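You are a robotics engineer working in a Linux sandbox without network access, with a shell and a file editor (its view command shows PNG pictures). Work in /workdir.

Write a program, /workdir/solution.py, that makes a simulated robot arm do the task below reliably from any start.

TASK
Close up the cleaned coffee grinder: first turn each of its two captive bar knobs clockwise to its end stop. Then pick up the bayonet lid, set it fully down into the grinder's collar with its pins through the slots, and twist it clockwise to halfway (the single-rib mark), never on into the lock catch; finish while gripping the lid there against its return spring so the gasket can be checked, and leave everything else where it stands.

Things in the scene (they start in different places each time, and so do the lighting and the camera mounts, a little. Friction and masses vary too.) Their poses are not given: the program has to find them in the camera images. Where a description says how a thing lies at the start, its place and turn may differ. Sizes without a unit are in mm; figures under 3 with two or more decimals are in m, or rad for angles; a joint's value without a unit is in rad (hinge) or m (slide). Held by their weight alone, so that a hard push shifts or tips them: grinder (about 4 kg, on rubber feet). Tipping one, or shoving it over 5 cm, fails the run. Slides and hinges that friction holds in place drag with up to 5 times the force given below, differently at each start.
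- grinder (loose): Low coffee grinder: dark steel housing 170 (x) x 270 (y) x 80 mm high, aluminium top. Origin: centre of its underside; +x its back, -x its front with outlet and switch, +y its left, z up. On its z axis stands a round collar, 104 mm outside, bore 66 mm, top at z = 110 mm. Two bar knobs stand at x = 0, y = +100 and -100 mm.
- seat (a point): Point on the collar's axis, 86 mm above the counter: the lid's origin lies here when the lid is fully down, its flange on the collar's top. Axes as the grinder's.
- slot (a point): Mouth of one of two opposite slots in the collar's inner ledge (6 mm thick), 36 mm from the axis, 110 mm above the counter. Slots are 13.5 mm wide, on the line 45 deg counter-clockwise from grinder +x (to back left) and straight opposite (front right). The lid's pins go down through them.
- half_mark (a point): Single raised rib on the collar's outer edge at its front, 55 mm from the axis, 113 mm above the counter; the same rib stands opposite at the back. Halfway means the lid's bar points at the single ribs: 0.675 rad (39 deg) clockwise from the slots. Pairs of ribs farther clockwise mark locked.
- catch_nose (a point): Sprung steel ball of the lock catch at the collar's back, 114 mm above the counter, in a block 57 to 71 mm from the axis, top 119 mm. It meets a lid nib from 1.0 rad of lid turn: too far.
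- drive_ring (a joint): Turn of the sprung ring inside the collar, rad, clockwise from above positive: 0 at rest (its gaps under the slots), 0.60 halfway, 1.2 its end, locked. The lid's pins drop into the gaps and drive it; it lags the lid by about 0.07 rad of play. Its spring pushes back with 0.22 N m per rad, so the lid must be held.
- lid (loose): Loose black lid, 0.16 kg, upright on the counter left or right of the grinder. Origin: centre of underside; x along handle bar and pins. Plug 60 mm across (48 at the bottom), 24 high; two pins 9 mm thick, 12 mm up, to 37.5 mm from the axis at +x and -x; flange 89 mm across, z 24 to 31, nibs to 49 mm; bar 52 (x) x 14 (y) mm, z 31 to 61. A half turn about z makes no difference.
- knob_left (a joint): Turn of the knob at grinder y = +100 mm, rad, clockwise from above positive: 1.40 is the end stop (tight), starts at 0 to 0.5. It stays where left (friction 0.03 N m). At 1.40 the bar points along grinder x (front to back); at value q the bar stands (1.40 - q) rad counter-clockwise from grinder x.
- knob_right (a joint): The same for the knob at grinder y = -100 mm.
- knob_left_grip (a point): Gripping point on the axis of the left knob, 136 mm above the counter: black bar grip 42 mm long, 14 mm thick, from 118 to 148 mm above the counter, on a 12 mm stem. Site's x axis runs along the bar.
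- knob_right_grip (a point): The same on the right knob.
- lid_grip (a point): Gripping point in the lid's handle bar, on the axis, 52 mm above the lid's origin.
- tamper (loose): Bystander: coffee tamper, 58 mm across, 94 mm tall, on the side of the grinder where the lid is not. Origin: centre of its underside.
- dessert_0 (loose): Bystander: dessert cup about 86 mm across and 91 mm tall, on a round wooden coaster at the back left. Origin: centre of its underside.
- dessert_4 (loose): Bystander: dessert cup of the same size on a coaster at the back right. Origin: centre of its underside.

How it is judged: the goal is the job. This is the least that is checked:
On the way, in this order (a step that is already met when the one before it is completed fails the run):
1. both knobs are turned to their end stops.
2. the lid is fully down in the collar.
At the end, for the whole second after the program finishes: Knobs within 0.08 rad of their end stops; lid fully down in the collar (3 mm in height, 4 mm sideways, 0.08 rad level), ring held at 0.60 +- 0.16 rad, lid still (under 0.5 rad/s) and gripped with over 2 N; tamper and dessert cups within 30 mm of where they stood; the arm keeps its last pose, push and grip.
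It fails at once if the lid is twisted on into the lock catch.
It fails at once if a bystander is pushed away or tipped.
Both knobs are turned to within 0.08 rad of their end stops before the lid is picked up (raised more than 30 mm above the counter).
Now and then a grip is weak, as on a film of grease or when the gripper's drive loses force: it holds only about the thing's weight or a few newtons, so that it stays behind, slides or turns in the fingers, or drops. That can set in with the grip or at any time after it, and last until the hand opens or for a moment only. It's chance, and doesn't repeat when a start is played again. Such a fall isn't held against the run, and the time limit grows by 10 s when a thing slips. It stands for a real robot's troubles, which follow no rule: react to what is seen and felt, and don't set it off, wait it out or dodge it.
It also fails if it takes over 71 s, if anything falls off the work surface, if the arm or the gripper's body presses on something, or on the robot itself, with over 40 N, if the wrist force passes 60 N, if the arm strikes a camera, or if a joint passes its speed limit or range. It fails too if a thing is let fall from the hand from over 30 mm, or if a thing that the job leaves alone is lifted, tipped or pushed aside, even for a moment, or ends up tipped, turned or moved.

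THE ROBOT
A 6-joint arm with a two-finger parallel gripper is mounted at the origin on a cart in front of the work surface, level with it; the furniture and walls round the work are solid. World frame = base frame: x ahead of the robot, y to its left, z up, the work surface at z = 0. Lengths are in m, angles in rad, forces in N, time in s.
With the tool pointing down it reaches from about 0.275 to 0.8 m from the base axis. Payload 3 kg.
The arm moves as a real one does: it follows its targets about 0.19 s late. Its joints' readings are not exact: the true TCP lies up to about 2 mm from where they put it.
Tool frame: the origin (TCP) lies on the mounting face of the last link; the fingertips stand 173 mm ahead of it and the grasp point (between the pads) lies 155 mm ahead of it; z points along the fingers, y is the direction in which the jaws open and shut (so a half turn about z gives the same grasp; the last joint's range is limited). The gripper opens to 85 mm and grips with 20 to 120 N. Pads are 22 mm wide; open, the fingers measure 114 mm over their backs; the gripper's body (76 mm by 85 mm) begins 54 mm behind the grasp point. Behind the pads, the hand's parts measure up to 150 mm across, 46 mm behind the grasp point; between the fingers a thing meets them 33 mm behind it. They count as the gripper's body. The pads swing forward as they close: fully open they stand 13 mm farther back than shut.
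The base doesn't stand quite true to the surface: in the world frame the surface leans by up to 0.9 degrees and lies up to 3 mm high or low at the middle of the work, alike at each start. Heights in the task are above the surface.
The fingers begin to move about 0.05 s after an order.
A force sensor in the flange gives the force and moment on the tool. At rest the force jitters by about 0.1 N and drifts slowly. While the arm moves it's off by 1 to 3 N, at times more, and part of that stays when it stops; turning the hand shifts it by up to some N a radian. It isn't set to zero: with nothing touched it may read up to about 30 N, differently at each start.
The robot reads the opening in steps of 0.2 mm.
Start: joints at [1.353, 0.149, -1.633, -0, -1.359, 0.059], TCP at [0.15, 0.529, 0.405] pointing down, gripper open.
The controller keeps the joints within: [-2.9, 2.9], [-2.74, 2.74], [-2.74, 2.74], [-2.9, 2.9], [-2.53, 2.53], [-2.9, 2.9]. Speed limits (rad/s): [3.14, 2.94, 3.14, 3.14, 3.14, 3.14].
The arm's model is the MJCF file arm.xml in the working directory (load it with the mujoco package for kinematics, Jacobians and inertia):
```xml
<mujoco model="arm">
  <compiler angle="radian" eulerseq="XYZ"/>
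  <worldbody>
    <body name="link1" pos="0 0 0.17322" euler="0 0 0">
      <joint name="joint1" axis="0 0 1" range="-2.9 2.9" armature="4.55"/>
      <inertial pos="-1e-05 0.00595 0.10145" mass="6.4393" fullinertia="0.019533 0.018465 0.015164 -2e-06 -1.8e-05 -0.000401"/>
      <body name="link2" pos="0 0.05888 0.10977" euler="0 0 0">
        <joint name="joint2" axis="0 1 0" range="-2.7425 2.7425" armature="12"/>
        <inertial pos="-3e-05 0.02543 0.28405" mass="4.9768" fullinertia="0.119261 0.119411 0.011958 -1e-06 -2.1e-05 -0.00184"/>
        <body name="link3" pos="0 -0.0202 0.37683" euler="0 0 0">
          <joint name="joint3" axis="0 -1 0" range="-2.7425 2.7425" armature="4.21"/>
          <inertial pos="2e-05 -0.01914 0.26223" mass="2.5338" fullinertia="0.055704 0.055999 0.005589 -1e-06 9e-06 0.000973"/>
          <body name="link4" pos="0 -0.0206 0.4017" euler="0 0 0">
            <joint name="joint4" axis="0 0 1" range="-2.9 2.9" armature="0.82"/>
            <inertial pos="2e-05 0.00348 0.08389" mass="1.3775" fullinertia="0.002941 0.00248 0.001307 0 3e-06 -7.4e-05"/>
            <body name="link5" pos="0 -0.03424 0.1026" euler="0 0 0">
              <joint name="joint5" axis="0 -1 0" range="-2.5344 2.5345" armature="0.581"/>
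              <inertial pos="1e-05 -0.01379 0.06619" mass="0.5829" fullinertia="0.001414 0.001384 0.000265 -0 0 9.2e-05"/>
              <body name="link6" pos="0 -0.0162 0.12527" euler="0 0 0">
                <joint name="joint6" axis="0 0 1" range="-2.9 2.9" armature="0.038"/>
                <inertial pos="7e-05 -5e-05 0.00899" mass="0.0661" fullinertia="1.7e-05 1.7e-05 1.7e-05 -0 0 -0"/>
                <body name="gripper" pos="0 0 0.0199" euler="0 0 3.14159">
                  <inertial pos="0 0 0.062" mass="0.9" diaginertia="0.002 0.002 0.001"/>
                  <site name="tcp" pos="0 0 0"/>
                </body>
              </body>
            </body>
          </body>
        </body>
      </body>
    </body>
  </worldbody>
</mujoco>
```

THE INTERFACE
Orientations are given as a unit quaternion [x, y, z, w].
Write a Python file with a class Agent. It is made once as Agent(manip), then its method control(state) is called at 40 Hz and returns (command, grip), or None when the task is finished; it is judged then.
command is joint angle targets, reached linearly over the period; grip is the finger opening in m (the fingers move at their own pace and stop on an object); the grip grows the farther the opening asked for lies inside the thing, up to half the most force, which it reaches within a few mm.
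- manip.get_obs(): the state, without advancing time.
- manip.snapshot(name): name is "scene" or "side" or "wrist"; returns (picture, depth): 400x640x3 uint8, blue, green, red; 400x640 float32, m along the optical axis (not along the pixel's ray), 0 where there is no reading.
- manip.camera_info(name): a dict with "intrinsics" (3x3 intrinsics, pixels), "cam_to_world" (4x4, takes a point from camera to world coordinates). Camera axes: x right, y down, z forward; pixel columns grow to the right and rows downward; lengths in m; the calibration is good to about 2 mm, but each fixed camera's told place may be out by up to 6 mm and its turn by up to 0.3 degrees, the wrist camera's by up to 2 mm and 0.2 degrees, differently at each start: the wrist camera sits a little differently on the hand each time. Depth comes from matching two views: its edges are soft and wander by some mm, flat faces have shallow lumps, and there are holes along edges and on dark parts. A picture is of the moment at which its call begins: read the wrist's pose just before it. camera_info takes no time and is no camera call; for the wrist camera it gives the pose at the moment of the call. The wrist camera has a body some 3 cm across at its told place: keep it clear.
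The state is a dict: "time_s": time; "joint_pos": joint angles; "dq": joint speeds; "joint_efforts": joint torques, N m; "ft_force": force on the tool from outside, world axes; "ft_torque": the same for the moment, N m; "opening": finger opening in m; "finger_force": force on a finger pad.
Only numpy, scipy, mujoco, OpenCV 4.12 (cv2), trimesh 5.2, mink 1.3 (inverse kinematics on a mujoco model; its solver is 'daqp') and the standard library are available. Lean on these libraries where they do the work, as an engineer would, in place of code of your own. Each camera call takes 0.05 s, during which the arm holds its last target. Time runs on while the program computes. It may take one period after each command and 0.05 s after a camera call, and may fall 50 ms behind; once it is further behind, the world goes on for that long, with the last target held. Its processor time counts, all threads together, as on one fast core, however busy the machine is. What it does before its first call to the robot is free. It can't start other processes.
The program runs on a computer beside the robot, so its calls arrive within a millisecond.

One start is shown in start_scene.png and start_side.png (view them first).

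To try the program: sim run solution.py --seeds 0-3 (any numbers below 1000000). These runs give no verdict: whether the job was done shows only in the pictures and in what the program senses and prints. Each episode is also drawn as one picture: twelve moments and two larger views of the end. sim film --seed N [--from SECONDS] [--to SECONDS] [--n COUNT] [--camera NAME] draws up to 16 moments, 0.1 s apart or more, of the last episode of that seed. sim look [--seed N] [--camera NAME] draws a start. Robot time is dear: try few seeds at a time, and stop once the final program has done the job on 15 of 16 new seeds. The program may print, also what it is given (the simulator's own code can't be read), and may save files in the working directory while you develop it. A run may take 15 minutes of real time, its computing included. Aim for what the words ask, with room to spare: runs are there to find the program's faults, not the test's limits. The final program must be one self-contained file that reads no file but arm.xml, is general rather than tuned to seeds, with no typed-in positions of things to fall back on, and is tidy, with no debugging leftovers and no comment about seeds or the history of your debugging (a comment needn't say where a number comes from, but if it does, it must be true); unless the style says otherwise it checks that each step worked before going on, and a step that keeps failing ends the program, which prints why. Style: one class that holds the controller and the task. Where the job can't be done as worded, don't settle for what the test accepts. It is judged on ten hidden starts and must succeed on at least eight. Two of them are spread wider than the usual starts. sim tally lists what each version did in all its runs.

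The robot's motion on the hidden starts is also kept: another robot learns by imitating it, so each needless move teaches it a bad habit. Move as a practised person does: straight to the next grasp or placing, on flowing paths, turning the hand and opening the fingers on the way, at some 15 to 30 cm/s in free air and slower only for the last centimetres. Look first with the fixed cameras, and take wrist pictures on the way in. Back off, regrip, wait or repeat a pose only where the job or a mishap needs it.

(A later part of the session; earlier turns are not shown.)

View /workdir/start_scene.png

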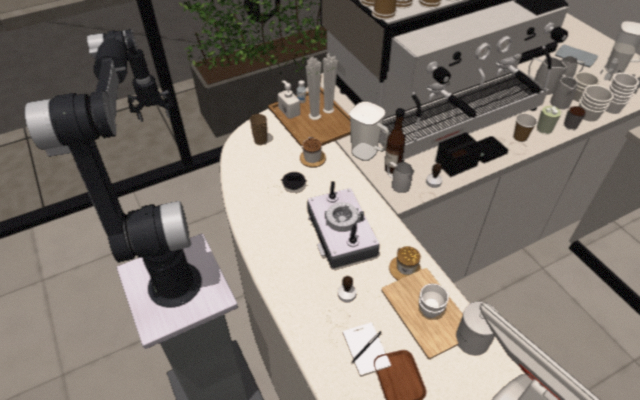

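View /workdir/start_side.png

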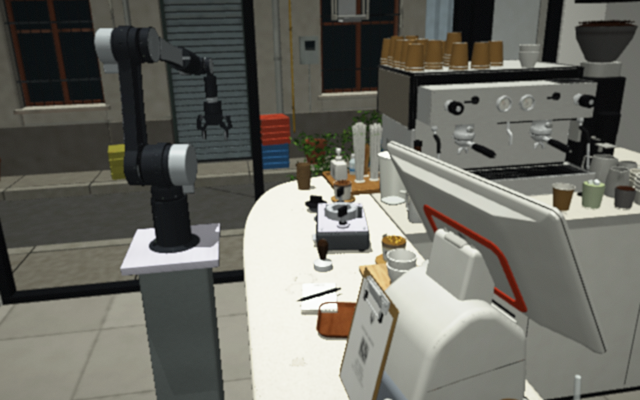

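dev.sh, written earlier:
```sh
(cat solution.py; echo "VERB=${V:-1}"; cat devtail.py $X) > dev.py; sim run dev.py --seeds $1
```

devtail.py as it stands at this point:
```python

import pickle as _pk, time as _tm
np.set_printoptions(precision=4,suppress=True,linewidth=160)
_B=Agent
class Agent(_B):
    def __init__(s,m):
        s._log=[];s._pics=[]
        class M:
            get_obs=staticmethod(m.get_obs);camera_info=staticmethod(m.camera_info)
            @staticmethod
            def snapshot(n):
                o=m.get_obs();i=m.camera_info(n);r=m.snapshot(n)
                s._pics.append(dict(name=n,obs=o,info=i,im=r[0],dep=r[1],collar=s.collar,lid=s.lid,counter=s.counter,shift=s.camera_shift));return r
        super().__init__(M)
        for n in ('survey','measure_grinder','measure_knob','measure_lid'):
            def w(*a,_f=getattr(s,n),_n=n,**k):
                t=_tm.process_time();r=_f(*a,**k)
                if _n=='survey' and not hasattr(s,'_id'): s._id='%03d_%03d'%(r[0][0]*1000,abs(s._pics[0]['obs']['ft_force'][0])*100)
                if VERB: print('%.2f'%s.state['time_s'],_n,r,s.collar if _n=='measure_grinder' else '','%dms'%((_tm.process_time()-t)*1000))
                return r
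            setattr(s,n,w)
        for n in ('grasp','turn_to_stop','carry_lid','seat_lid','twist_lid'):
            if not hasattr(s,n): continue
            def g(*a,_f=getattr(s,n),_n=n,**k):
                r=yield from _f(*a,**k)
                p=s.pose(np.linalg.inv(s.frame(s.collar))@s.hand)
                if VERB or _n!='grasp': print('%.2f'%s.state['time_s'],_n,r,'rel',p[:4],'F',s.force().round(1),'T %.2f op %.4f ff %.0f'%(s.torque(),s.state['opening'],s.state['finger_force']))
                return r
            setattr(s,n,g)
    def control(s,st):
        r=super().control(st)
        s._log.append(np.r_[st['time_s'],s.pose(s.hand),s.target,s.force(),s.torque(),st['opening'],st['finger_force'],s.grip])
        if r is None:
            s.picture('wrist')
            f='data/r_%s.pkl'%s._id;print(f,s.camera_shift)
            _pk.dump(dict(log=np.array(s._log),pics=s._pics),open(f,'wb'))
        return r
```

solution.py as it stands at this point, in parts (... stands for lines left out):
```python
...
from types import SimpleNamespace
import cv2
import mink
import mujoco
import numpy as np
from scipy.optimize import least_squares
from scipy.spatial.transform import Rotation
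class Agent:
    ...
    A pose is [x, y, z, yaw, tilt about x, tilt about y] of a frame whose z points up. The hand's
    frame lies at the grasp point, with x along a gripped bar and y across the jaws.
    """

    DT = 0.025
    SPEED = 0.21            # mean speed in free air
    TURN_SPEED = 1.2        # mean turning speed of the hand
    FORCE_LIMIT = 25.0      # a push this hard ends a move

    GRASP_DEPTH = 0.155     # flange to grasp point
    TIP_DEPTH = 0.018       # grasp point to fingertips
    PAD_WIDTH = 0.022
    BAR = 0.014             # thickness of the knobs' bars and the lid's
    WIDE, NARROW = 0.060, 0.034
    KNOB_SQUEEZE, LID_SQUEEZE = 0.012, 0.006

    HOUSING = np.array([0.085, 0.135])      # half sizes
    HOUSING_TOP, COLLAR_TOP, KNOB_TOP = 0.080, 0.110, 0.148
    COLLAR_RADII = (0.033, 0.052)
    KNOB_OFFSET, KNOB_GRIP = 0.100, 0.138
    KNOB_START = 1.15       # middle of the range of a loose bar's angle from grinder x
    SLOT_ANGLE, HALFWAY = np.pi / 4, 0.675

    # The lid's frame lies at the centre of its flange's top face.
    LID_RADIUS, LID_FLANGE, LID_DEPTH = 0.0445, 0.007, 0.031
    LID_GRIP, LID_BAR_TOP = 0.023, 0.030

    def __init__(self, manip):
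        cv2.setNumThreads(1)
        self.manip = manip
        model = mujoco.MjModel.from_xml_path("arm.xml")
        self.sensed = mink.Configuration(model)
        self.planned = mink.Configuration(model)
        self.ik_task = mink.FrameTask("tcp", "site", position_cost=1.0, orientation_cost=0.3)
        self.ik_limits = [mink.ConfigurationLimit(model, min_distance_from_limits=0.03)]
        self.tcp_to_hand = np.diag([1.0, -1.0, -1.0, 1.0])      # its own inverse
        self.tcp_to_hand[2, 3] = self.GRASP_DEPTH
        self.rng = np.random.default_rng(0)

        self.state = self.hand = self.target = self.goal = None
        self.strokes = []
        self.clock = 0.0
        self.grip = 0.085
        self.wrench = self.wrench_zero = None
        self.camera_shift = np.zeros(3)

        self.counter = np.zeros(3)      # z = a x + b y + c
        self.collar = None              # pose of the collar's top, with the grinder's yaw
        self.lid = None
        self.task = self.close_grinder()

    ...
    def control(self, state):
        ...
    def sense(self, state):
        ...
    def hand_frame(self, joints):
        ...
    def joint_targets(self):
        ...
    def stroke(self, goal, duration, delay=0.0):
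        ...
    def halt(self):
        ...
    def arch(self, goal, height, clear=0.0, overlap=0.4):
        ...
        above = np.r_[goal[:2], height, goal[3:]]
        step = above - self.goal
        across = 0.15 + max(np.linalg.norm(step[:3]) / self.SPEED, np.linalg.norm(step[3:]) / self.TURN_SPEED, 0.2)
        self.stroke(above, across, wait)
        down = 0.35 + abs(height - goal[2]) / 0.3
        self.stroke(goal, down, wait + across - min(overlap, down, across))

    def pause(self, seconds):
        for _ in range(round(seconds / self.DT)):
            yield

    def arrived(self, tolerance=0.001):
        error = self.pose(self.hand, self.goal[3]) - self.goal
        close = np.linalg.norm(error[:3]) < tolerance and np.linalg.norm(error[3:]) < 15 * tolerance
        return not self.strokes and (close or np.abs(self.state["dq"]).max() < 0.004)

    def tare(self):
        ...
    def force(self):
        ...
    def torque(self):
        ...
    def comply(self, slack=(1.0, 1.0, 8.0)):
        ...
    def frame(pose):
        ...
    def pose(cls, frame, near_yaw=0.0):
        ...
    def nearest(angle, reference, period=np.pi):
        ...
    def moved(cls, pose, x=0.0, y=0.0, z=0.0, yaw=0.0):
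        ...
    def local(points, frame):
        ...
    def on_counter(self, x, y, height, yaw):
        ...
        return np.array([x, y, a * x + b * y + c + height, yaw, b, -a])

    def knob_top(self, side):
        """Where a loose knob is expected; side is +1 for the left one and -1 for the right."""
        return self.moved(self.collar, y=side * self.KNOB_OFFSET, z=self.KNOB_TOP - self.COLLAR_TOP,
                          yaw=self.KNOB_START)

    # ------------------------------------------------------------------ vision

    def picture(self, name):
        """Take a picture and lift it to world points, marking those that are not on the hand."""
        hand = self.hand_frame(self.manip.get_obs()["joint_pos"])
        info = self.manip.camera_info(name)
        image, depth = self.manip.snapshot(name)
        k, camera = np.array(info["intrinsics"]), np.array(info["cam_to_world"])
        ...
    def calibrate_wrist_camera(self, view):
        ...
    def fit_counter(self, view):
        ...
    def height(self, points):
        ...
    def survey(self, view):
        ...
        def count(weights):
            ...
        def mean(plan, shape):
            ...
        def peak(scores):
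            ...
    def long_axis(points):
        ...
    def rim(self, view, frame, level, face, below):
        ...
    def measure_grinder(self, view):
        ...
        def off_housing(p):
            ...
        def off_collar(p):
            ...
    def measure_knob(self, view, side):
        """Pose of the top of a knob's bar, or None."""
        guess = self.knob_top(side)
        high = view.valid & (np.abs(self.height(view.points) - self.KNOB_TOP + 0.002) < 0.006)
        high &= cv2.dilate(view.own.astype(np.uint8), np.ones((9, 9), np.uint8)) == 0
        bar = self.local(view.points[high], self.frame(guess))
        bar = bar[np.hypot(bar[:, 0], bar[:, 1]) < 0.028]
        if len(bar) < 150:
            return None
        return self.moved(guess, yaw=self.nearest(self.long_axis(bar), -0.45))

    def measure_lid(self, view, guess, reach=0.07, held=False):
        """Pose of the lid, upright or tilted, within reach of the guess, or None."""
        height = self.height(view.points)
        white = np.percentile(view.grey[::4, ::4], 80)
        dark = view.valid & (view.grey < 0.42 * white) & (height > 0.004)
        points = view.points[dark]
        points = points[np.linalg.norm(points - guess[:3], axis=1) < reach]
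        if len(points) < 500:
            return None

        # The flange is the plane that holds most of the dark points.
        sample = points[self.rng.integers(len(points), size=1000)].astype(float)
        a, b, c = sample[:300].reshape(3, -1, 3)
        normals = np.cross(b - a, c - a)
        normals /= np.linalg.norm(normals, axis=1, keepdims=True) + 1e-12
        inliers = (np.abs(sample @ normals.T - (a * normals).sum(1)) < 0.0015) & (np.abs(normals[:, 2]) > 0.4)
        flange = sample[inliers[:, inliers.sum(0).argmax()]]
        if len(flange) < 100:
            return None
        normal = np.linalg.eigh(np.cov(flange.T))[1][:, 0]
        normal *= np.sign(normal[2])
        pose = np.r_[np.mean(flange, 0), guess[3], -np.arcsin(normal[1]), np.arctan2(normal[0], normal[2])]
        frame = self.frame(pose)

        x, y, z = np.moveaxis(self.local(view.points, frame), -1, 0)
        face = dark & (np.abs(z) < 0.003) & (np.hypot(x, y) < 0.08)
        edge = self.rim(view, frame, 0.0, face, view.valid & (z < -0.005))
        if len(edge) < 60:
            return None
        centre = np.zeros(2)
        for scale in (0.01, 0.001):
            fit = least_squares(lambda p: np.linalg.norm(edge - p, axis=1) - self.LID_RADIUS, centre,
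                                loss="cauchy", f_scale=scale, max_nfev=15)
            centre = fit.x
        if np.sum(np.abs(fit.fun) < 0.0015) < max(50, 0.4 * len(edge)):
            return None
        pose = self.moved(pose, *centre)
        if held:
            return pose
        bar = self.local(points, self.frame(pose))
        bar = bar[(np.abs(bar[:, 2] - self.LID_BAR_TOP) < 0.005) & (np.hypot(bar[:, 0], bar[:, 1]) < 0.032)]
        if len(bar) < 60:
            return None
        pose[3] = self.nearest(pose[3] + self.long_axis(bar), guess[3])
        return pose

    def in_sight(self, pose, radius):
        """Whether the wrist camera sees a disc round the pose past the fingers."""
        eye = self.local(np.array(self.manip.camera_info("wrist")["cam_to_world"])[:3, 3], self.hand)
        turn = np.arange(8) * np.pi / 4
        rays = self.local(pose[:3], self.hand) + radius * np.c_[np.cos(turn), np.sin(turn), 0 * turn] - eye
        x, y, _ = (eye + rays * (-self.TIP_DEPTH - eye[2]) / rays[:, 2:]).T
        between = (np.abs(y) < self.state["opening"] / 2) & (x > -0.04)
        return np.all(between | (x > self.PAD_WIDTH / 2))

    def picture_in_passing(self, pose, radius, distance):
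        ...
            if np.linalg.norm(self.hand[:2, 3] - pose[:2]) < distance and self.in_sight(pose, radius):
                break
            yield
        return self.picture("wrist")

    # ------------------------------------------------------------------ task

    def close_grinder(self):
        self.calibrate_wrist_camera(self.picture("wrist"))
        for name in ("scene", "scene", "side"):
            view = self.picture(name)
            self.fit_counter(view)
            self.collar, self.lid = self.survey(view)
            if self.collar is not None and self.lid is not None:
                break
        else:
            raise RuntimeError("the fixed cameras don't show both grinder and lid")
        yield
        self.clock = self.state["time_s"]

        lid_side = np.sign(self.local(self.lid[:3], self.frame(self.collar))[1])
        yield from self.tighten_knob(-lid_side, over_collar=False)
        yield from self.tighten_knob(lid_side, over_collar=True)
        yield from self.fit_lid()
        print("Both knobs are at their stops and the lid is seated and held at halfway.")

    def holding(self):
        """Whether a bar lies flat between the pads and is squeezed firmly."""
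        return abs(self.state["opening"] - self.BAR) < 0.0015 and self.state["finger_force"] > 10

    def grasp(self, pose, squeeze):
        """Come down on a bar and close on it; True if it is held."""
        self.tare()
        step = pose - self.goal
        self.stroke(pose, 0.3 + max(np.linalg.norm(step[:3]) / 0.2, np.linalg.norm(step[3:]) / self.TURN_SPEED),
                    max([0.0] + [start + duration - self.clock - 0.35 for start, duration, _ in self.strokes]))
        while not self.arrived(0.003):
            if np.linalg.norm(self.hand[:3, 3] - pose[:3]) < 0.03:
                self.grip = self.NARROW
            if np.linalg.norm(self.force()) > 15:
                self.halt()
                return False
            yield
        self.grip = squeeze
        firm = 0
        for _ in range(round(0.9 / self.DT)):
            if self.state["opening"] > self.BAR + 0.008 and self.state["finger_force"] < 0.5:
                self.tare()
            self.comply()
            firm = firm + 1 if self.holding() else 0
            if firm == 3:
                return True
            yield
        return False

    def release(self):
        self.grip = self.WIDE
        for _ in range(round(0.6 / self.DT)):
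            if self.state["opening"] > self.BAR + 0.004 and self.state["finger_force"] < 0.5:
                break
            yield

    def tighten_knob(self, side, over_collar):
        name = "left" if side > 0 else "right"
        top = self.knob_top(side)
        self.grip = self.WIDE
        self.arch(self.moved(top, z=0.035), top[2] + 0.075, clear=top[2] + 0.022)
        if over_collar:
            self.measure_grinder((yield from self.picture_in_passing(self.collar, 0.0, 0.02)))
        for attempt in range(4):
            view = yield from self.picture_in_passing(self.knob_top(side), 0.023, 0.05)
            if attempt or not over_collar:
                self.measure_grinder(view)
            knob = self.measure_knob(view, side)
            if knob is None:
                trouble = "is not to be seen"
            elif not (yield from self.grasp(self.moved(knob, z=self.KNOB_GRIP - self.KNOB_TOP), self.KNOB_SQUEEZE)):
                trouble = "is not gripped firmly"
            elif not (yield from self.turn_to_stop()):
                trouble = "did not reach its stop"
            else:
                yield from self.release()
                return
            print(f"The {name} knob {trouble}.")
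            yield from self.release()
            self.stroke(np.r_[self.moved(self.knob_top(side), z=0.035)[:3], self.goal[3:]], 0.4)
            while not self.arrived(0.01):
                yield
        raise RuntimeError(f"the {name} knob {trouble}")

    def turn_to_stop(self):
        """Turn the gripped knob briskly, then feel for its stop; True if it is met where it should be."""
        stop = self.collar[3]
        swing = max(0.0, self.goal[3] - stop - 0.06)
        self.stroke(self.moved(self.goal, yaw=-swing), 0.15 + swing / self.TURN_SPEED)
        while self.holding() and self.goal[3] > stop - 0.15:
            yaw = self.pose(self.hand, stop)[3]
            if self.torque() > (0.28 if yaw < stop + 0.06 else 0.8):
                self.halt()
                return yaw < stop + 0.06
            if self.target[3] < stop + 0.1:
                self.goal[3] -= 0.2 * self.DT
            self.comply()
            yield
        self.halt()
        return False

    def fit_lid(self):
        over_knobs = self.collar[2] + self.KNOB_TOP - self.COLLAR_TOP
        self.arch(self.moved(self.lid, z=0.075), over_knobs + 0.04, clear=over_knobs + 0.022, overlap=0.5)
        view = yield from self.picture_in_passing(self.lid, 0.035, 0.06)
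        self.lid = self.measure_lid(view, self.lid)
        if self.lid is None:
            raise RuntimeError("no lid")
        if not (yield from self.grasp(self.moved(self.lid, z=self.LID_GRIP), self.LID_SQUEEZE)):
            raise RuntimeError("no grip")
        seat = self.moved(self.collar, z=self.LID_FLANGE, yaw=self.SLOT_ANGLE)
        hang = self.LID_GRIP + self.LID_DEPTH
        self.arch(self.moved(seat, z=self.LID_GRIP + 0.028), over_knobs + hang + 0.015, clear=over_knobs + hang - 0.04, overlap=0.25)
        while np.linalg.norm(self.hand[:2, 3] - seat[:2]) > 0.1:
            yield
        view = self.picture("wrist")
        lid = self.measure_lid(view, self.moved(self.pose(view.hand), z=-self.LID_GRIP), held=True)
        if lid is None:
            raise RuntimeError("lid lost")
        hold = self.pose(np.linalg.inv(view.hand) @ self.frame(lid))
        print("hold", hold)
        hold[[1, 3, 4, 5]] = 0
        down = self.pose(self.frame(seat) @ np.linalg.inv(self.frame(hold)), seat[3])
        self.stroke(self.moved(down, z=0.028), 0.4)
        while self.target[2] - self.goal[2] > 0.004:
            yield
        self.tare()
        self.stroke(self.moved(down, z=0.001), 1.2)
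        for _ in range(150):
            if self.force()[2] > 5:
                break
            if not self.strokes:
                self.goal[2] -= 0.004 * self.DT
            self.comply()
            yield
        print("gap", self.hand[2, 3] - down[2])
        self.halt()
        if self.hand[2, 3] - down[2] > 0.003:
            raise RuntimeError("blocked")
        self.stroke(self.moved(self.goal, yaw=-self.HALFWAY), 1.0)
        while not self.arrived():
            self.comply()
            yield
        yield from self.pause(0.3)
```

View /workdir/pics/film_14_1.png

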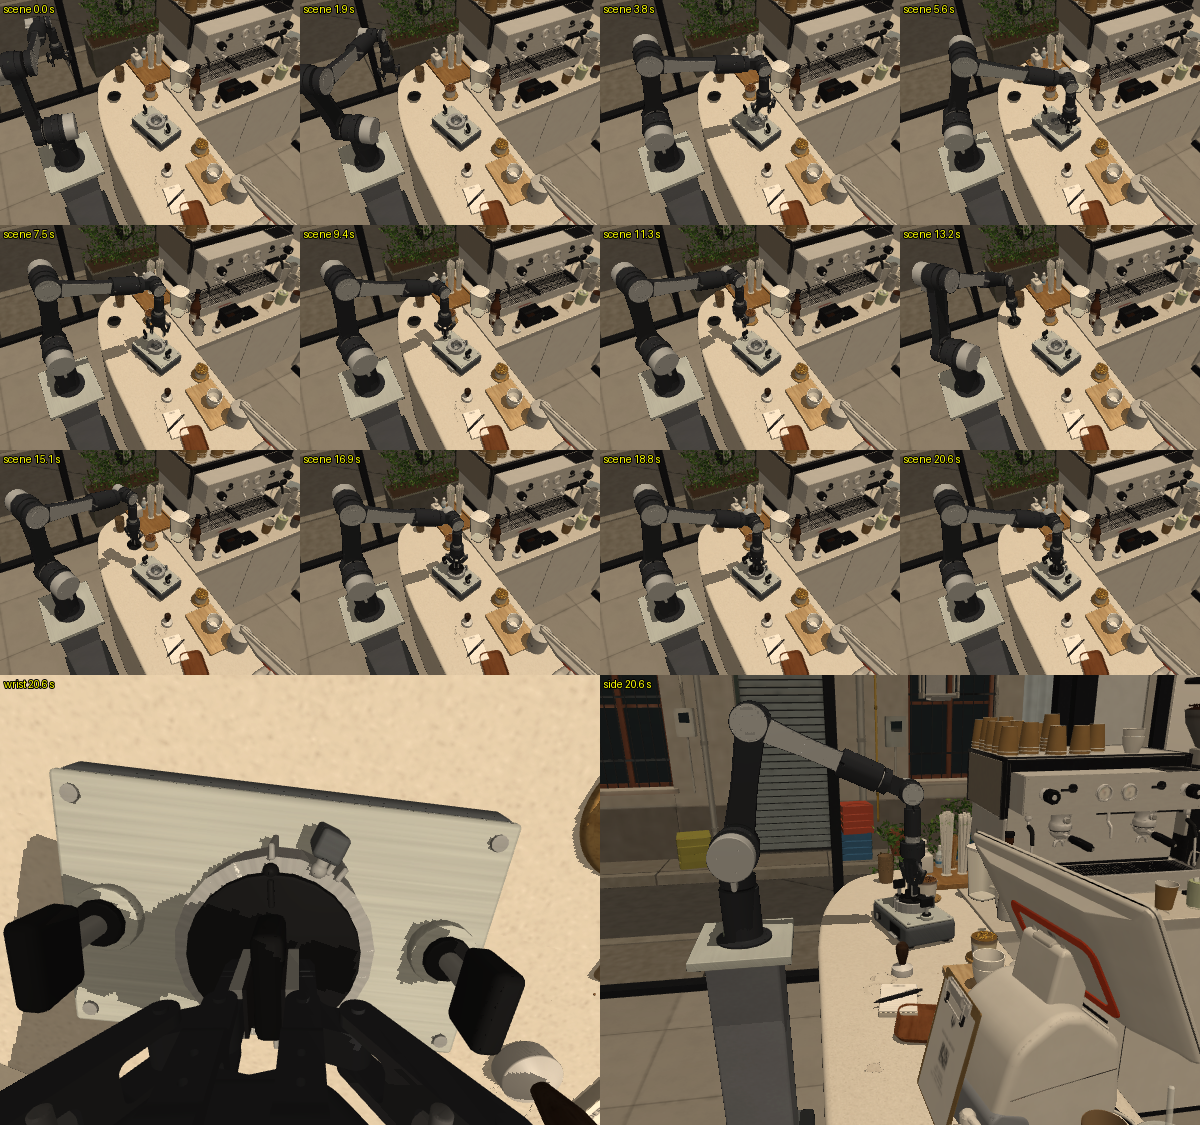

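```bash
cd /workdir; cat > ed.py <<'E'
s=open('solution.py').read()
def rep(a,b):
    global s
    assert s.count(a)==1,a
    s=s.replace(a,b)
rep("FORCE_LIMIT = 25.0      # a push this hard ends a move","BUMP = 12.0             # an unexpected force this large ends a move")
rep("KNOB_SQUEEZE, LID_SQUEEZE = 0.012, 0.006","KNOB_SQUEEZE, LID_SQUEEZE = 0.0128, 0.006")
rep("""        self.lid = None
""","""        self.lid = None
        self.first_look = None          # the scene camera's picture before anything moved
""")
rep("""        return self.moved(guess, yaw=self.nearest(self.long_axis(bar), -0.45))
""","""        turn = self.nearest(self.long_axis(bar), -0.45)
        across = bar[:, :2] @ [-np.sin(turn), np.cos(turn)]
        return self.moved(self.moved(guess, yaw=turn), y=np.percentile(across, [5, 95]).mean())
""")
rep("""    # ------------------------------------------------------------------ vision
""","""    def seat(self):
        \"\"\"The lid's pose when it is fully down with its pins under the slots.\"\"\"
        return self.moved(self.collar, z=self.LID_FLANGE, yaw=self.SLOT_ANGLE)

    def seated(self, lid):
        error = self.pose(np.linalg.inv(self.frame(self.seat())) @ self.frame(lid))
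        return np.hypot(*error[:2]) < 0.005 and abs(error[2]) < 0.0025 and np.hypot(*error[4:]) < 0.05

    # ------------------------------------------------------------------ vision
""")
rep(s[s.index("    def measure_lid("):s.index("        if len(points) < 500")],'''    def lid_pixels(self, view):
        """Dark pixels that stand above the counter and are no part of the grinder."""
        dark = view.valid & (view.grey < 0.45 * np.percentile(view.grey[::4, ::4], 85))
        points = view.points[dark]
        height = self.height(points)
        x, y, _ = np.abs(self.local(points, self.frame(self.collar))).T
        housing = (x < self.HOUSING[0] + 0.005) & (y < self.HOUSING[1] + 0.005) & (height < self.HOUSING_TOP + 0.004)
        collar = (np.hypot(x, y) < self.COLLAR_RADII[1] + 0.003) & (height < self.COLLAR_TOP + 0.003)
        knobs = (np.hypot(x, y - self.KNOB_OFFSET) < 0.024) & (height < self.KNOB_TOP + 0.004)
        dark[dark] = (height > 0.006) & ~(housing | collar | knobs)
        return dark

    def measure_lid(self, view, guess, held=False):
        """Pose of the lid, upright or tilted, near the guess, or None. A held lid keeps the guess's yaw."""
        dark = self.lid_pixels(view)
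        points = view.points[dark]
        points = points[np.linalg.norm(points - guess[:3], axis=1) < 0.07]
''')
rep('''    def in_sight(''','''    def measure_held_lid(self, view):
        return self.measure_lid(view, self.moved(self.pose(view.hand), z=-self.LID_GRIP), held=True)

    def blobs(self, view, mask, least_area):
        """Upright poses at the middles of the mask's largest patches."""
        mask = cv2.morphologyEx(mask.astype(np.uint8), cv2.MORPH_OPEN, np.ones((3, 3), np.uint8))
        _, labels, stats, _ = cv2.connectedComponentsWithStats(mask)
        areas = stats[1:, cv2.CC_STAT_AREA]
        return [np.r_[np.median(view.points[labels == i + 1], 0), self.seat()[3:]]
                for i in np.argsort(-areas)[:5] if areas[i] > least_area]

    def find_lid_again(self):
        """Find a lost lid under the hand, or else as a new dark thing in the scene picture."""
        view = self.picture("wrist")
        for guess in self.blobs(view, self.lid_pixels(view) & (view.in_hand[..., 2] < 0), 500):
            lid = self.measure_lid(view, guess)
            if lid is not None:
                return lid
        view = self.picture("scene")
        counter, self.counter = self.counter, np.zeros(3)
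        self.fit_counter(view)
        low = self.height(view.points) < self.KNOB_TOP
        new = self.blobs(view, self.lid_pixels(view) & low & (view.grey < 0.6 * self.first_look.grey), 100)
        lid = new[0] if new else self.survey(view)[1]
        self.counter = counter
        if lid is None:
            raise RuntimeError("the lid is nowhere to be seen")
        return lid

    def in_sight(''')
s=s[:s.index("    def close_grinder(")]+'''    def close_grinder(self):
        self.calibrate_wrist_camera(self.picture("wrist"))
        view = self.first_look = self.picture("scene")
        for spare in ("side", None):
            self.fit_counter(view)
            self.collar, self.lid = self.survey(view)
            if self.collar is not None and self.lid is not None:
                break
            if spare is None:
                raise RuntimeError("the fixed cameras don't show both grinder and lid")
            view = self.picture(spare)
        yield
        self.clock = self.state["time_s"]

        lid_side = 1 if self.local(self.lid[:3], self.frame(self.collar))[1] > 0 else -1
        yield from self.tighten_knob(-lid_side, over_collar=False)
        yield from self.tighten_knob(lid_side, over_collar=True)
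        yield from self.fit_lid()
        print("Both knobs are at their stops and the lid is seated and held at halfway.")

    # The steps below return None if they worked, and otherwise say what went wrong.

    def holding(self):
        """Whether a bar lies flat between the pads and is squeezed firmly."""
        return -0.003 < self.state["opening"] - self.BAR < 0.0006 and self.state["finger_force"] > 12

    def grasp(self, pose, squeeze):
        """Flow on from the approach down round a bar, and close on it."""
        self.tare()
        step = pose - self.goal
        duration = 0.3 + max(np.linalg.norm(step[:3]) / self.SPEED, np.linalg.norm(step[3:]) / self.TURN_SPEED)
        self.stroke(pose, duration, max(0.0, self.time_to_go() - 0.35))
        while not self.arrived(0.003):
            if np.linalg.norm(self.hand[:3, 3] - pose[:3]) < 0.03 and abs(self.pose(self.hand, pose[3])[3] - pose[3]) < 0.15:
                self.grip = self.NARROW
            if np.linalg.norm(self.force()) > self.BUMP:
                self.halt()
                self.stroke(self.moved(self.goal, z=0.03), 0.3)
                return "was bumped on the way in"
            yield
        self.grip = squeeze
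        firm = 0
        for _ in range(round(0.7 / self.DT)):
            if self.state["opening"] > self.BAR + 0.008 and self.state["finger_force"] < 0.5:
                self.tare()
            self.comply()
            firm = firm + 1 if self.holding() else 0
            if firm == 3:
                return None
            yield
        return "is not gripped firmly"

    def release(self, fully=False):
        """Open the fingers and wait until they are off the bar, or fully open with the hand at rest."""
        self.grip = self.WIDE
        enough = self.WIDE - 0.002 if fully else self.BAR + 0.004
        for _ in range(round(1.0 / self.DT)):
            if self.state["opening"] > enough and (not fully or self.arrived(0.003)):
                break
            yield

    def tighten_knob(self, side, over_collar):
        name = "left" if side > 0 else "right"
        top = self.knob_top(side)
        self.grip = self.WIDE
        self.arch(self.moved(top, z=0.035), top[2] + 0.075, clear=top[2] + 0.022)
        if over_collar:     # the hand passes close to its pose for seating the lid: the best view for that
            self.measure_grinder((yield from self.picture_in_passing(self.collar, 0.0, 0.025)))
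        for attempt in range(4):
            view = yield from self.picture_in_passing(self.knob_top(side), 0.023, 0.05)
            if attempt == 0 and not over_collar:
                self.measure_grinder(view)
            knob = self.measure_knob(view, side)
            trouble = "is not to be seen"
            if knob is not None:
                grip_pose = self.moved(knob, z=self.KNOB_GRIP - self.KNOB_TOP)
                trouble = (yield from self.grasp(grip_pose, self.KNOB_SQUEEZE)) or (yield from self.turn_to_stop())
            yield from self.release(fully=bool(trouble))
            if not trouble:
                return
            print(f"The {name} knob {trouble}.")
        raise RuntimeError(f"the {name} knob {trouble}")

    def turn_to_stop(self):
        """Turn the gripped knob briskly, then slowly until its stop is felt above its drag."""
        stop = self.collar[3]
        swing = max(0.0, self.goal[3] - stop - 0.06)
        self.stroke(self.moved(self.goal, yaw=-swing), 0.15 + swing / self.TURN_SPEED)
        drag = 0.15
        trouble = "has no stop where it should be"
        while self.goal[3] > stop - 0.15:
            to_go = self.pose(self.hand, stop)[3] - stop
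            if to_go > 0.06:
                drag += 0.3 * (self.torque() - drag)
            elif self.torque() > drag + 0.12 and self.holding():
                trouble = None
                break
            if not self.holding():
                trouble = "slipped in the fingers"
                break
            if self.target[3] < stop + 0.1:
                self.goal[3] -= 0.2 * self.DT
            self.comply()
            yield
        self.halt()
        return trouble

    def fit_lid(self):
        for _ in range(5):
            trouble = yield from self.pick_lid()
            if not trouble and not self.seated(self.lid):
                trouble = (yield from self.carry_lid()) or (yield from self.seat_lid())
            trouble = trouble or (yield from self.twist_lid())
            if not trouble:
                return
            print(f"The lid {trouble}.")
            yield from self.release(fully=True)
            self.lid = self.find_lid_again()
        raise RuntimeError(f"the lid {trouble}")

    def pick_lid(self):
        over_knobs = self.knob_top(1)[2] + 0.022
        if np.linalg.norm(self.moved(self.lid, z=self.LID_GRIP)[:3] - self.goal[:3]) > 0.03:
            hover = self.moved(self.lid, z=0.075)
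            if np.linalg.norm(hover[:2] - self.goal[:2]) > 0.03:
                self.arch(hover, max(over_knobs + 0.018, hover[2]), clear=over_knobs, overlap=0.5)
            else:
                self.arch(hover, max(self.goal[2], hover[2]))
            lid = self.measure_lid((yield from self.picture_in_passing(self.lid, 0.035, 0.06)), self.lid)
            if lid is None:
                return "is not where it was expected, or not upright"
            self.lid = lid
        return (yield from self.grasp(self.moved(self.lid, z=self.LID_GRIP), self.LID_SQUEEZE))

    def carry_lid(self):
        """Carry the lid over the knobs until it is nearly above the collar."""
        start = self.goal.copy()
        hover = self.moved(self.seat(), z=self.LID_GRIP + self.LID_HOVER)
        over_knobs = self.knob_top(1)[2] + self.LID_GRIP + self.LID_DEPTH
        distance = np.linalg.norm(hover[:2] - start[:2])
        if distance < 0.02:
            self.arch(hover, hover[2] + 0.005, clear=hover[2])
        else:
            self.arch(hover, over_knobs + 0.018, clear=over_knobs - (0.04 if distance > 0.2 else 0), overlap=0.3)
        while self.time_to_go() > 0.45:
            if self.state["opening"] < self.BAR / 2:
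                self.halt()
                return "slipped out of the fingers"
            if not self.holding() and np.linalg.norm(self.target[:2] - start[:2]) < 0.02:
                yield from self.put_back(start)
                return "came loose as it was lifted"
            yield
        return None

    def put_back(self, pose):
        """Lower a loosely held lid to where it was picked up."""
        self.halt()
        self.stroke(pose, 0.3 + np.linalg.norm(pose[:3] - self.goal[:3]) / self.SPEED)
        while not self.arrived(0.003):
            if self.state["opening"] < self.BAR / 2 or self.force()[2] > self.BUMP:
                self.halt()
                break
            yield

    def seat_lid(self):
        """See how the lid sits in the hand, line it up with the slots and lower it until it is felt to land."""
        for attempt in range(3):
            view = self.picture("wrist")
            if attempt:
                self.measure_grinder(view)
            lid = self.measure_held_lid(view)
            if lid is None:
                lid = self.moved(self.pose(view.hand), z=-self.LID_GRIP)
            hold = self.pose(np.linalg.inv(view.hand) @ self.frame(lid))
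            hold[[1, 3, 4]] = 0     # the pads fix these
            if abs(hold[5]) < 0.02:
                hold[5] = 0
            down = self.pose(self.frame(self.seat()) @ np.linalg.inv(self.frame(hold)), self.seat()[3])
            self.stroke(self.moved(down, z=self.LID_HOVER), 0.3 + abs(hold[5]))
            while np.linalg.norm(self.hand[:3, 3] - self.goal[:3]) > 0.012 or self.time_to_go() > 0.1:
                yield
            self.tare()
            self.stroke(self.moved(down, z=0.0005), 1.1)
            while self.force()[2] < 4 and self.goal[2] > down[2] - 0.005:
                if self.state["opening"] < self.BAR / 2:
                    self.halt()
                    return "slipped out of the fingers"
                if self.time_to_go() < 0.2:
                    self.goal[2] -= 0.005 * self.DT
                self.comply()
                yield
            self.halt()
            lid = self.measure_held_lid(self.picture("wrist"))
            if lid is not None and self.seated(lid):
                well_held = np.linalg.norm(self.local(lid[:3], self.hand) + [0, 0, self.LID_GRIP]) < 0.008
                return None if well_held else "has slid in the fingers"
            print("The lid did not go fully down.")
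            self.stroke(self.moved(down, z=self.LID_HOVER + 0.015), 0.5)
            while not self.arrived(0.003):
                yield
        raise RuntimeError("the lid won't go down into the collar")

    def twist_lid(self):
        """Twist the seated lid to the single ribs, and check that it is down and loaded by the spring."""
        swing = self.goal[3] - (self.seat()[3] - self.HALFWAY)
        self.stroke(self.moved(self.goal, yaw=-swing), 0.4 + abs(swing) / self.TURN_SPEED)
        while self.strokes or abs(self.pose(self.hand, self.goal[3])[3] - self.goal[3]) > 0.015:
            if not self.holding():
                self.halt()
                return "turned in the fingers"
            if self.torque() > 0.7:
                self.halt()
                return "jams when twisted"
            self.comply()
            yield
        lid = self.measure_held_lid(self.picture("wrist"))
        yield
        if lid is None or not self.seated(lid):
            return "is not fully down after the twist"
        return None if self.holding() else "turned in the fingers"
'''
rep("""    def pause(self, seconds):
        for _ in range(round(seconds / self.DT)):
            yield
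""","""    def time_to_go(self):
        return max([0.0] + [start + duration - self.clock for start, duration, _ in self.strokes])
""")
rep("""    LID_GRIP, LID_BAR_TOP = 0.023, 0.030
""","""    LID_GRIP, LID_BAR_TOP = 0.022, 0.030
    LID_HOVER = 0.028       # height over the seat at which the plug is just clear of the collar
""")
open('solution.py','w').write(s)
E
python ed.py; sed -i "s/'carry_lid',//" devtail.py; bash dev.sh 1-6
```

```text
seed 1: ran (20.52 s, 0.17 s of it while the program computed)
  peaks (forces smoothed over 0.04 s; joint_speed as a share of its limit): {'wrist_N': 37.05, 'joint_speed': 0.49}
  printed:
    0.00 survey (array([ 0.535 , -0.035 ,  0.1128,  0.3   , -0.0098, -0.0014]), array([ 0.415 ,  0.345 ,  0.0299, -0.3632, -0.0098, -0.0014]))  199ms
    3.92 measure_grinder True [ 0.5357 -0.0393  0.1104  0.277  -0.0113  0.0053] 18ms
    3.92 measure_knob [ 0.5627 -0.135   0.1494  1.4584 -0.0113  0.0053]  3ms
    4.92 grasp None rel [-0.0002 -0.1     0.0292  1.1818] F [ 2.4 12.  14.1] T 0.05 op 0.0134 ff 32
    6.47 turn_to_stop None rel [-0.0002 -0.1002  0.0292 -0.0138] F [-0.9 -1.4 16.2] T 0.18 op 0.0134 ff 33
    7.47 measure_grinder True [ 0.5366 -0.0389  0.1106  0.2764 -0.0098  0.006 ] 16ms
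    7.78 measure_knob [ 0.5102  0.0577  0.1478  1.5255 -0.0098  0.006 ]  0ms
    8.85 grasp None rel [0.0003 0.0996 0.0288 1.2492] F [-3.6 17.7 20.7] T -0.10 op 0.0136 ff 33
    10.43 turn_to_stop None rel [-0.0007  0.1002  0.029  -0.008 ] F [0.8 0.7 9.6] T 0.16 op 0.0134 ff 32
    12.10 measure_lid None  11ms
    The lid is not where it was expected, or not upright.
    12.85 measure_lid [ 0.4127  0.3433  0.0285 -0.1613 -0.007   0.0078]  11ms
    12.85 measure_lid [ 0.4125  0.3437  0.0285 -0.1707 -0.0068  0.0044]  16ms
    13.82 grasp None rel [-0.0143  0.404  -0.056  -0.445 ] F [-2.  -0.2 14.5] T -0.02 op 0.0130 ff 63
    16.15 measure_lid [ 0.5235  0.0035  0.1933  0.9462 -0.0021  0.0035]  11ms
    17.93 measure_lid [ 0.5372 -0.0385  0.1176  1.0619 -0.0108  0.0066]  11ms
    17.93 seat_lid None rel [-0.0004 -0.0005  0.0303  0.7856] F [0.1 1.2 4.6] T 0.00 op 0.0128 ff 61
    19.10 measure_lid [ 0.5376 -0.0387  0.1175  0.4001 -0.0093  0.0077]  8ms
    19.18 twist_lid None rel [-0.0003 -0.0005  0.0302  0.1185] F [0.  6.  9.1] T 0.17 op 0.0128 ff 62
    Both knobs are at their stops and the lid is seated and held at halfway.
    data/r_535_158.pkl [ 0.0013 -0.0018  0.    ]
seed 2: ran (18.84 s, 0.17 s of it while the program computed)
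  peaks (forces smoothed over 0.04 s; joint_speed as a share of its limit): {'wrist_N': 18.06, 'joint_speed': 0.61}
  printed:
    0.00 survey (array([ 0.66  ,  0.09  ,  0.1131,  0.    , -0.0059, -0.0073]), array([ 0.455 , -0.255 ,  0.0346,  0.6041, -0.0059, -0.0073]))  195ms
    3.19 measure_grinder True [ 0.6657  0.0793  0.1092  0.0105 -0.0098  0.0029] 20ms
    3.19 measure_knob [ 0.6651  0.1795  0.1462  1.0549 -0.0098  0.0029]  4ms
    4.14 grasp None rel [0.0008 0.0999 0.029  1.0456] F [-0.   0.4  3.9] T 0.07 op 0.0136 ff 34
    5.59 turn_to_stop None rel [ 0.0021  0.0973  0.0289 -0.024 ] F [ 4.5 -8.8  9.9] T 0.28 op 0.0136 ff 38
    6.59 measure_grinder True [ 0.6664  0.0767  0.109   0.0111 -0.0105  0.0042] 16ms
    7.02 measure_knob [ 0.6672 -0.0226  0.1481  0.9842 -0.0105  0.0042]  0ms
    7.99 grasp None rel [-0.0003 -0.0995  0.0292  0.9743] F [-0.2  5.7  7.2] T -0.00 op 0.0134 ff 31
    9.29 turn_to_stop None rel [ 0.0002 -0.1007  0.0292 -0.0025] F [ 0.5 -4.5  6.4] T 0.21 op 0.0134 ff 32
    11.02 measure_lid [ 0.4607 -0.2679  0.0346  0.6122 -0.0103  0.0025]  15ms
    12.14 grasp None rel [-0.2086 -0.3416 -0.0556  0.6012] F [ 1.7  2.6 16.1] T -0.02 op 0.0128 ff 63
    14.44 measure_lid [ 0.6467  0.0404  0.1953  0.7792 -0.0159  0.    ]  7ms
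    16.27 measure_lid [ 0.6673  0.0774  0.1158  0.7965 -0.0151  0.0083]  11ms
    16.27 seat_lid None rel [0.0009 0.0013 0.031  0.7853] F [-0.6  0.5  4.3] T 0.01 op 0.0128 ff 61
    17.42 measure_lid [ 0.6678  0.0777  0.1156  0.1339 -0.0149 -0.0049]  8ms
    17.49 twist_lid None rel [0.0017 0.0013 0.031  0.1164] F [ 5.6 -5.5  5.4] T 0.21 op 0.0128 ff 61
    Both knobs are at their stops and the lid is seated and held at halfway.
    data/r_660_045.pkl [ 0.0018 -0.0001  0.    ]
seed 3: ran (20.3 s, 0.17 s of it while the program computed)
  peaks (forces smoothed over 0.04 s; joint_speed as a share of its limit): {'wrist_N': 19.43, 'joint_speed': 0.63}
  printed:
    0.00 survey (array([ 0.555 ,  0.035 ,  0.103 ,  0.06  , -0.0151, -0.0028]), array([ 0.385 , -0.27  ,  0.0281,  1.3324, -0.0151, -0.0028]))  195ms
    2.95 measure_grinder True [ 0.5579  0.0318  0.1113  0.0549 -0.0099  0.0063] 22ms
    2.95 measure_knob [ 0.5528  0.132   0.1484  1.3979 -0.0099  0.0063]  0ms
    4.03 grasp None rel [0.0006 0.1    0.0289 1.3433] F [-2.7 10.8 14. ] T 0.04 op 0.0134 ff 32
    5.67 turn_to_stop None rel [ 0.0022  0.0971  0.029  -0.01  ] F [10.3 -7.1  9.4] T 0.27 op 0.0134 ff 32
    6.65 measure_grinder True [ 0.5582  0.0297  0.1113  0.0525 -0.0083  0.0064] 16ms
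    7.08 measure_knob [ 0.5634 -0.0697  0.1501  1.2314 -0.0083  0.0064]  4ms
    8.00 grasp None rel [-0.0002 -0.0996  0.0288  1.1788] F [1.3 8.3 9.6] T 0.01 op 0.0134 ff 31
    9.53 turn_to_stop None rel [ 0.0007 -0.1013  0.0288 -0.0097] F [ 5.4 -6.8  7.7] T 0.32 op 0.0134 ff 32
    11.05 measure_lid [ 0.3848 -0.273   0.0363  1.2132 -0.0127  0.0075]  15ms
    12.18 grasp None rel [-0.1879 -0.2928 -0.0555  1.1614] F [ 2.5  0.5 17.8] T -0.01 op 0.0128 ff 63
    The lid came loose as it was lifted.
    13.22 measure_lid [ 0.3867 -0.2733  0.0353  1.2202 -0.0145  0.008 ]  11ms
    13.80 grasp None rel [-0.1885 -0.293  -0.0584  1.1635] F [ 1.9  0.2 17.7] T 0.01 op 0.0130 ff 61
    15.85 measure_lid [ 0.5373 -0.0151  0.1968  0.882  -0.0121 -0.0035]  12ms
    17.73 measure_lid [ 0.5592  0.03    0.1174  0.8381  0.0019 -0.0175]  12ms
    17.73 seat_lid None rel [-0.0001 -0.      0.028   0.7856] F [-1.   0.8  4.1] T 0.00 op 0.0130 ff 59
    18.88 measure_lid [ 0.5596  0.0293  0.1173  0.1756 -0.0089 -0.0143]  7ms
    18.95 twist_lid None rel [ 0.0002 -0.0001  0.0279  0.1166] F [ 3.4 -1.8  7.1] T 0.23 op 0.0130 ff 59
    Both knobs are at their stops and the lid is seated and held at halfway.
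    data/r_555_539.pkl [ 0.0003 -0.0004  0.    ]
seed 4: ran (20.25 s, 0.17 s of it while the program computed)
  peaks (forces smoothed over 0.04 s; joint_speed as a share of its limit): {'wrist_N': 41.33, 'joint_speed': 0.49}
  printed:
    0.00 survey (array([ 0.595 ,  0.    ,  0.1163, -0.24  , -0.0131,  0.0015]), array([ 0.42  ,  0.395 ,  0.0324,  0.3171, -0.0131,  0.0015]))  195ms
    3.83 measure_grinder True [ 0.6098 -0.0028  0.1067 -0.2459 -0.0103  0.006 ] 19ms
    3.83 measure_knob [ 0.5853 -0.0992  0.1459  0.9889 -0.0103  0.006 ]  3ms
    4.83 grasp None rel [ 0.     -0.1001  0.0293  1.2349] F [-0.3  0.8  4.6] T -0.12 op 0.0136 ff 33
    6.35 turn_to_stop None rel [ 0.0004 -0.1006  0.0293 -0.0025] F [-0.3 -2.8  5.4] T 0.33 op 0.0136 ff 33
    7.35 measure_grinder True [ 0.6106 -0.003   0.1068 -0.185  -0.0087  0.0063] 15ms
    7.65 measure_knob [ 0.6336  0.0917  0.1438  0.8413 -0.0087  0.0063]  0ms
    8.60 grasp None rel [0.005  0.0974 0.029  1.0273] F [-10.3   8.6  13.6] T 0.07 op 0.0136 ff 34
    10.30 turn_to_stop None rel [ 0.0032  0.0996  0.029  -0.0717] F [ 3.5  7.5 12.6] T 0.32 op 0.0136 ff 34
    12.22 measure_lid [ 0.4297  0.3925  0.025   0.2441 -0.0056  0.01  ]  16ms
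    13.43 grasp None rel [-0.2501  0.3568 -0.0564  0.4301] F [-0.6  1.7  9.6] T 0.01 op 0.0130 ff 60
    15.90 measure_lid [0.5947 0.0333 0.1926 0.5651 0.0033 0.0001]  12ms
    17.65 measure_lid [ 0.6112 -0.0028  0.1142  0.6006 -0.0101  0.0084]  12ms
    17.65 seat_lid None rel [-0.0003 -0.0004  0.0303  0.7855] F [-0.7  1.   5.1] T -0.01 op 0.0130 ff 59
    18.82 measure_lid [ 0.6114 -0.0034  0.1141 -0.0623 -0.0088 -0.0001]  13ms
    18.90 twist_lid None rel [-0.0002 -0.0003  0.0302  0.1176] F [-0.5  0.2  7.7] T 0.24 op 0.0130 ff 59
    Both knobs are at their stops and the lid is seated and held at halfway.
    data/r_595_1361.pkl [ 0.0005 -0.0005  0.    ]
seed 5: ran (18.72 s, 0.17 s of it while the program computed)
  peaks (forces smoothed over 0.04 s; joint_speed as a share of its limit): {'wrist_N': 36.19, 'joint_speed': 0.5}
  printed:
    0.00 survey (array([ 0.47  ,  0.085 ,  0.1091, -0.12  , -0.0137,  0.0009]), array([ 0.41  ,  0.36  ,  0.0264, -0.5779, -0.0137,  0.0009]))  191ms
    3.25 measure_grinder True [ 0.4726  0.08    0.1089 -0.1253 -0.01    0.0043] 15ms
    3.25 measure_knob [ 0.46   -0.0186  0.1479  1.0984 -0.01    0.0043]  3ms
    4.25 grasp None rel [ 0.0002 -0.1003  0.0291  1.2244] F [ 0.1 15.2 15.5] T -0.08 op 0.0136 ff 33
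    5.78 turn_to_stop None rel [-0.     -0.1004  0.0292 -0.0048] F [ 6.1 -0.4 11.3] T -0.25 op 0.0136 ff 33
    6.75 measure_grinder True [ 0.4736  0.0801  0.1088 -0.1268 -0.0092  0.0043] 14ms
    7.08 measure_knob [ 0.4867  0.1795  0.1459  1.2923 -0.0092  0.0043]  0ms
    8.25 grasp None rel [-0.0006  0.1     0.0287  1.4185] F [-9.5 17.  22.9] T -0.26 op 0.0136 ff 35
    9.93 turn_to_stop None rel [-0.0015  0.1001  0.0288 -0.0024] F [ 6.6  1.2 12.5] T -0.22 op 0.0136 ff 33
    11.15 measure_lid [ 0.4124  0.3572  0.0272 -0.1645 -0.0117 -0.    ]  11ms
    12.57 grasp None rel [-0.0967  0.2696 -0.0567 -0.0352] F [-4.5  2.5 15.3] T 0.02 op 0.0130 ff 63
    14.35 measure_lid [ 0.4656  0.1267  0.1915  0.5271 -0.0138  0.0086]  11ms
    16.12 measure_lid [ 0.4746  0.0799  0.1158  0.659  -0.0105 -0.0007]  11ms
    16.12 seat_lid None rel [-0.0006 -0.0009  0.0299  0.7858] F [-0.4  0.4  4.7] T 0.02 op 0.0130 ff 61
    17.30 measure_lid [ 0.475   0.0791  0.1156 -0.0033 -0.0099  0.0029]  7ms
    17.38 twist_lid None rel [-0.0003 -0.0007  0.0298  0.1183] F [4.9 5.9 9.1] T -0.14 op 0.0130 ff 61
    Both knobs are at their stops and the lid is seated and held at halfway.
    data/r_470_243.pkl [-0.0008 -0.      0.    ]
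seed 6: ran (17.96 s, 0.18 s of it while the program computed)
  peaks (forces smoothed over 0.04 s; joint_speed as a share of its limit): {'wrist_N': 18.03, 'joint_speed': 0.61}
  printed:
    0.00 survey (array([ 0.63  , -0.04  ,  0.1111, -0.06  , -0.0139, -0.0054]), array([ 0.44  , -0.165 ,  0.0328,  1.3332, -0.0139, -0.0054]))  191ms
    3.48 measure_grinder True [ 0.6312 -0.0449  0.1108 -0.0704 -0.01    0.0061] 15ms
    3.48 measure_knob [ 0.6387  0.0551  0.1477  0.8809 -0.01    0.0061]  0ms
    4.53 grasp None rel [0.001  0.0996 0.0292 0.9523] F [-0.8 -0.3  4.8] T -0.11 op 0.0136 ff 34
    5.83 turn_to_stop None rel [ 0.0019  0.0977  0.0292 -0.0067] F [ 3.8 -6.9  4.5] T 0.19 op 0.0134 ff 31
    6.81 measure_grinder True [ 0.6311 -0.0467  0.1106 -0.0714 -0.009   0.0066] 18ms
    7.23 measure_knob [ 0.6236 -0.1457  0.1496  0.9969 -0.009   0.0066]  0ms
    8.16 grasp None rel [-0.0003 -0.0995  0.0288  1.0687] F [-0.6  0.4  4.2] T 0.01 op 0.0134 ff 31
    9.58 turn_to_stop None rel [ 0.0005 -0.101   0.0288 -0.014 ] F [ 3.2 -5.8  3.4] T -0.04 op 0.0134 ff 33
    10.93 measure_lid [ 0.4349 -0.1736  0.0338  1.3344 -0.0132  0.0106]  11ms
    12.13 grasp None rel [-0.1854 -0.1397 -0.0561  1.4058] F [ 2.3  0.4 16.8] T -0.01 op 0.0130 ff 61
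    13.66 measure_lid [ 0.5853 -0.0844  0.1944  0.8465 -0.0163  0.0073]  15ms
    15.38 measure_lid [ 0.6317 -0.0463  0.1178  0.7143 -0.012   0.0034]  11ms
    15.38 seat_lid None rel [0.0006 0.0007 0.0304 0.7857] F [-1.1  0.7  5. ] T 0.02 op 0.0130 ff 60
    16.53 measure_lid [ 0.6318 -0.0462  0.1177  0.0522 -0.0126 -0.0089]  11ms
    16.61 twist_lid None rel [0.0009 0.0006 0.0304 0.1171] F [ 1.3 -6.7  8.4] T 0.07 op 0.0130 ff 60
    Both knobs are at their stops and the lid is seated and held at halfway.
    data/r_630_574.pkl [0.0006 0.0002 0.    ]
seed 1 drawn, picture: /workdir/pics/film_20_1.png
seed 2 drawn, picture: /workdir/pics/film_20_2.png
seed 3 drawn, picture: /workdir/pics/film_20_3.png
seed 4 drawn, picture: /workdir/pics/film_20_4.png
seed 5 drawn, picture: /workdir/pics/film_20_5.png
seed 6 drawn, picture: /workdir/pics/film_20_6.png
6 run
```

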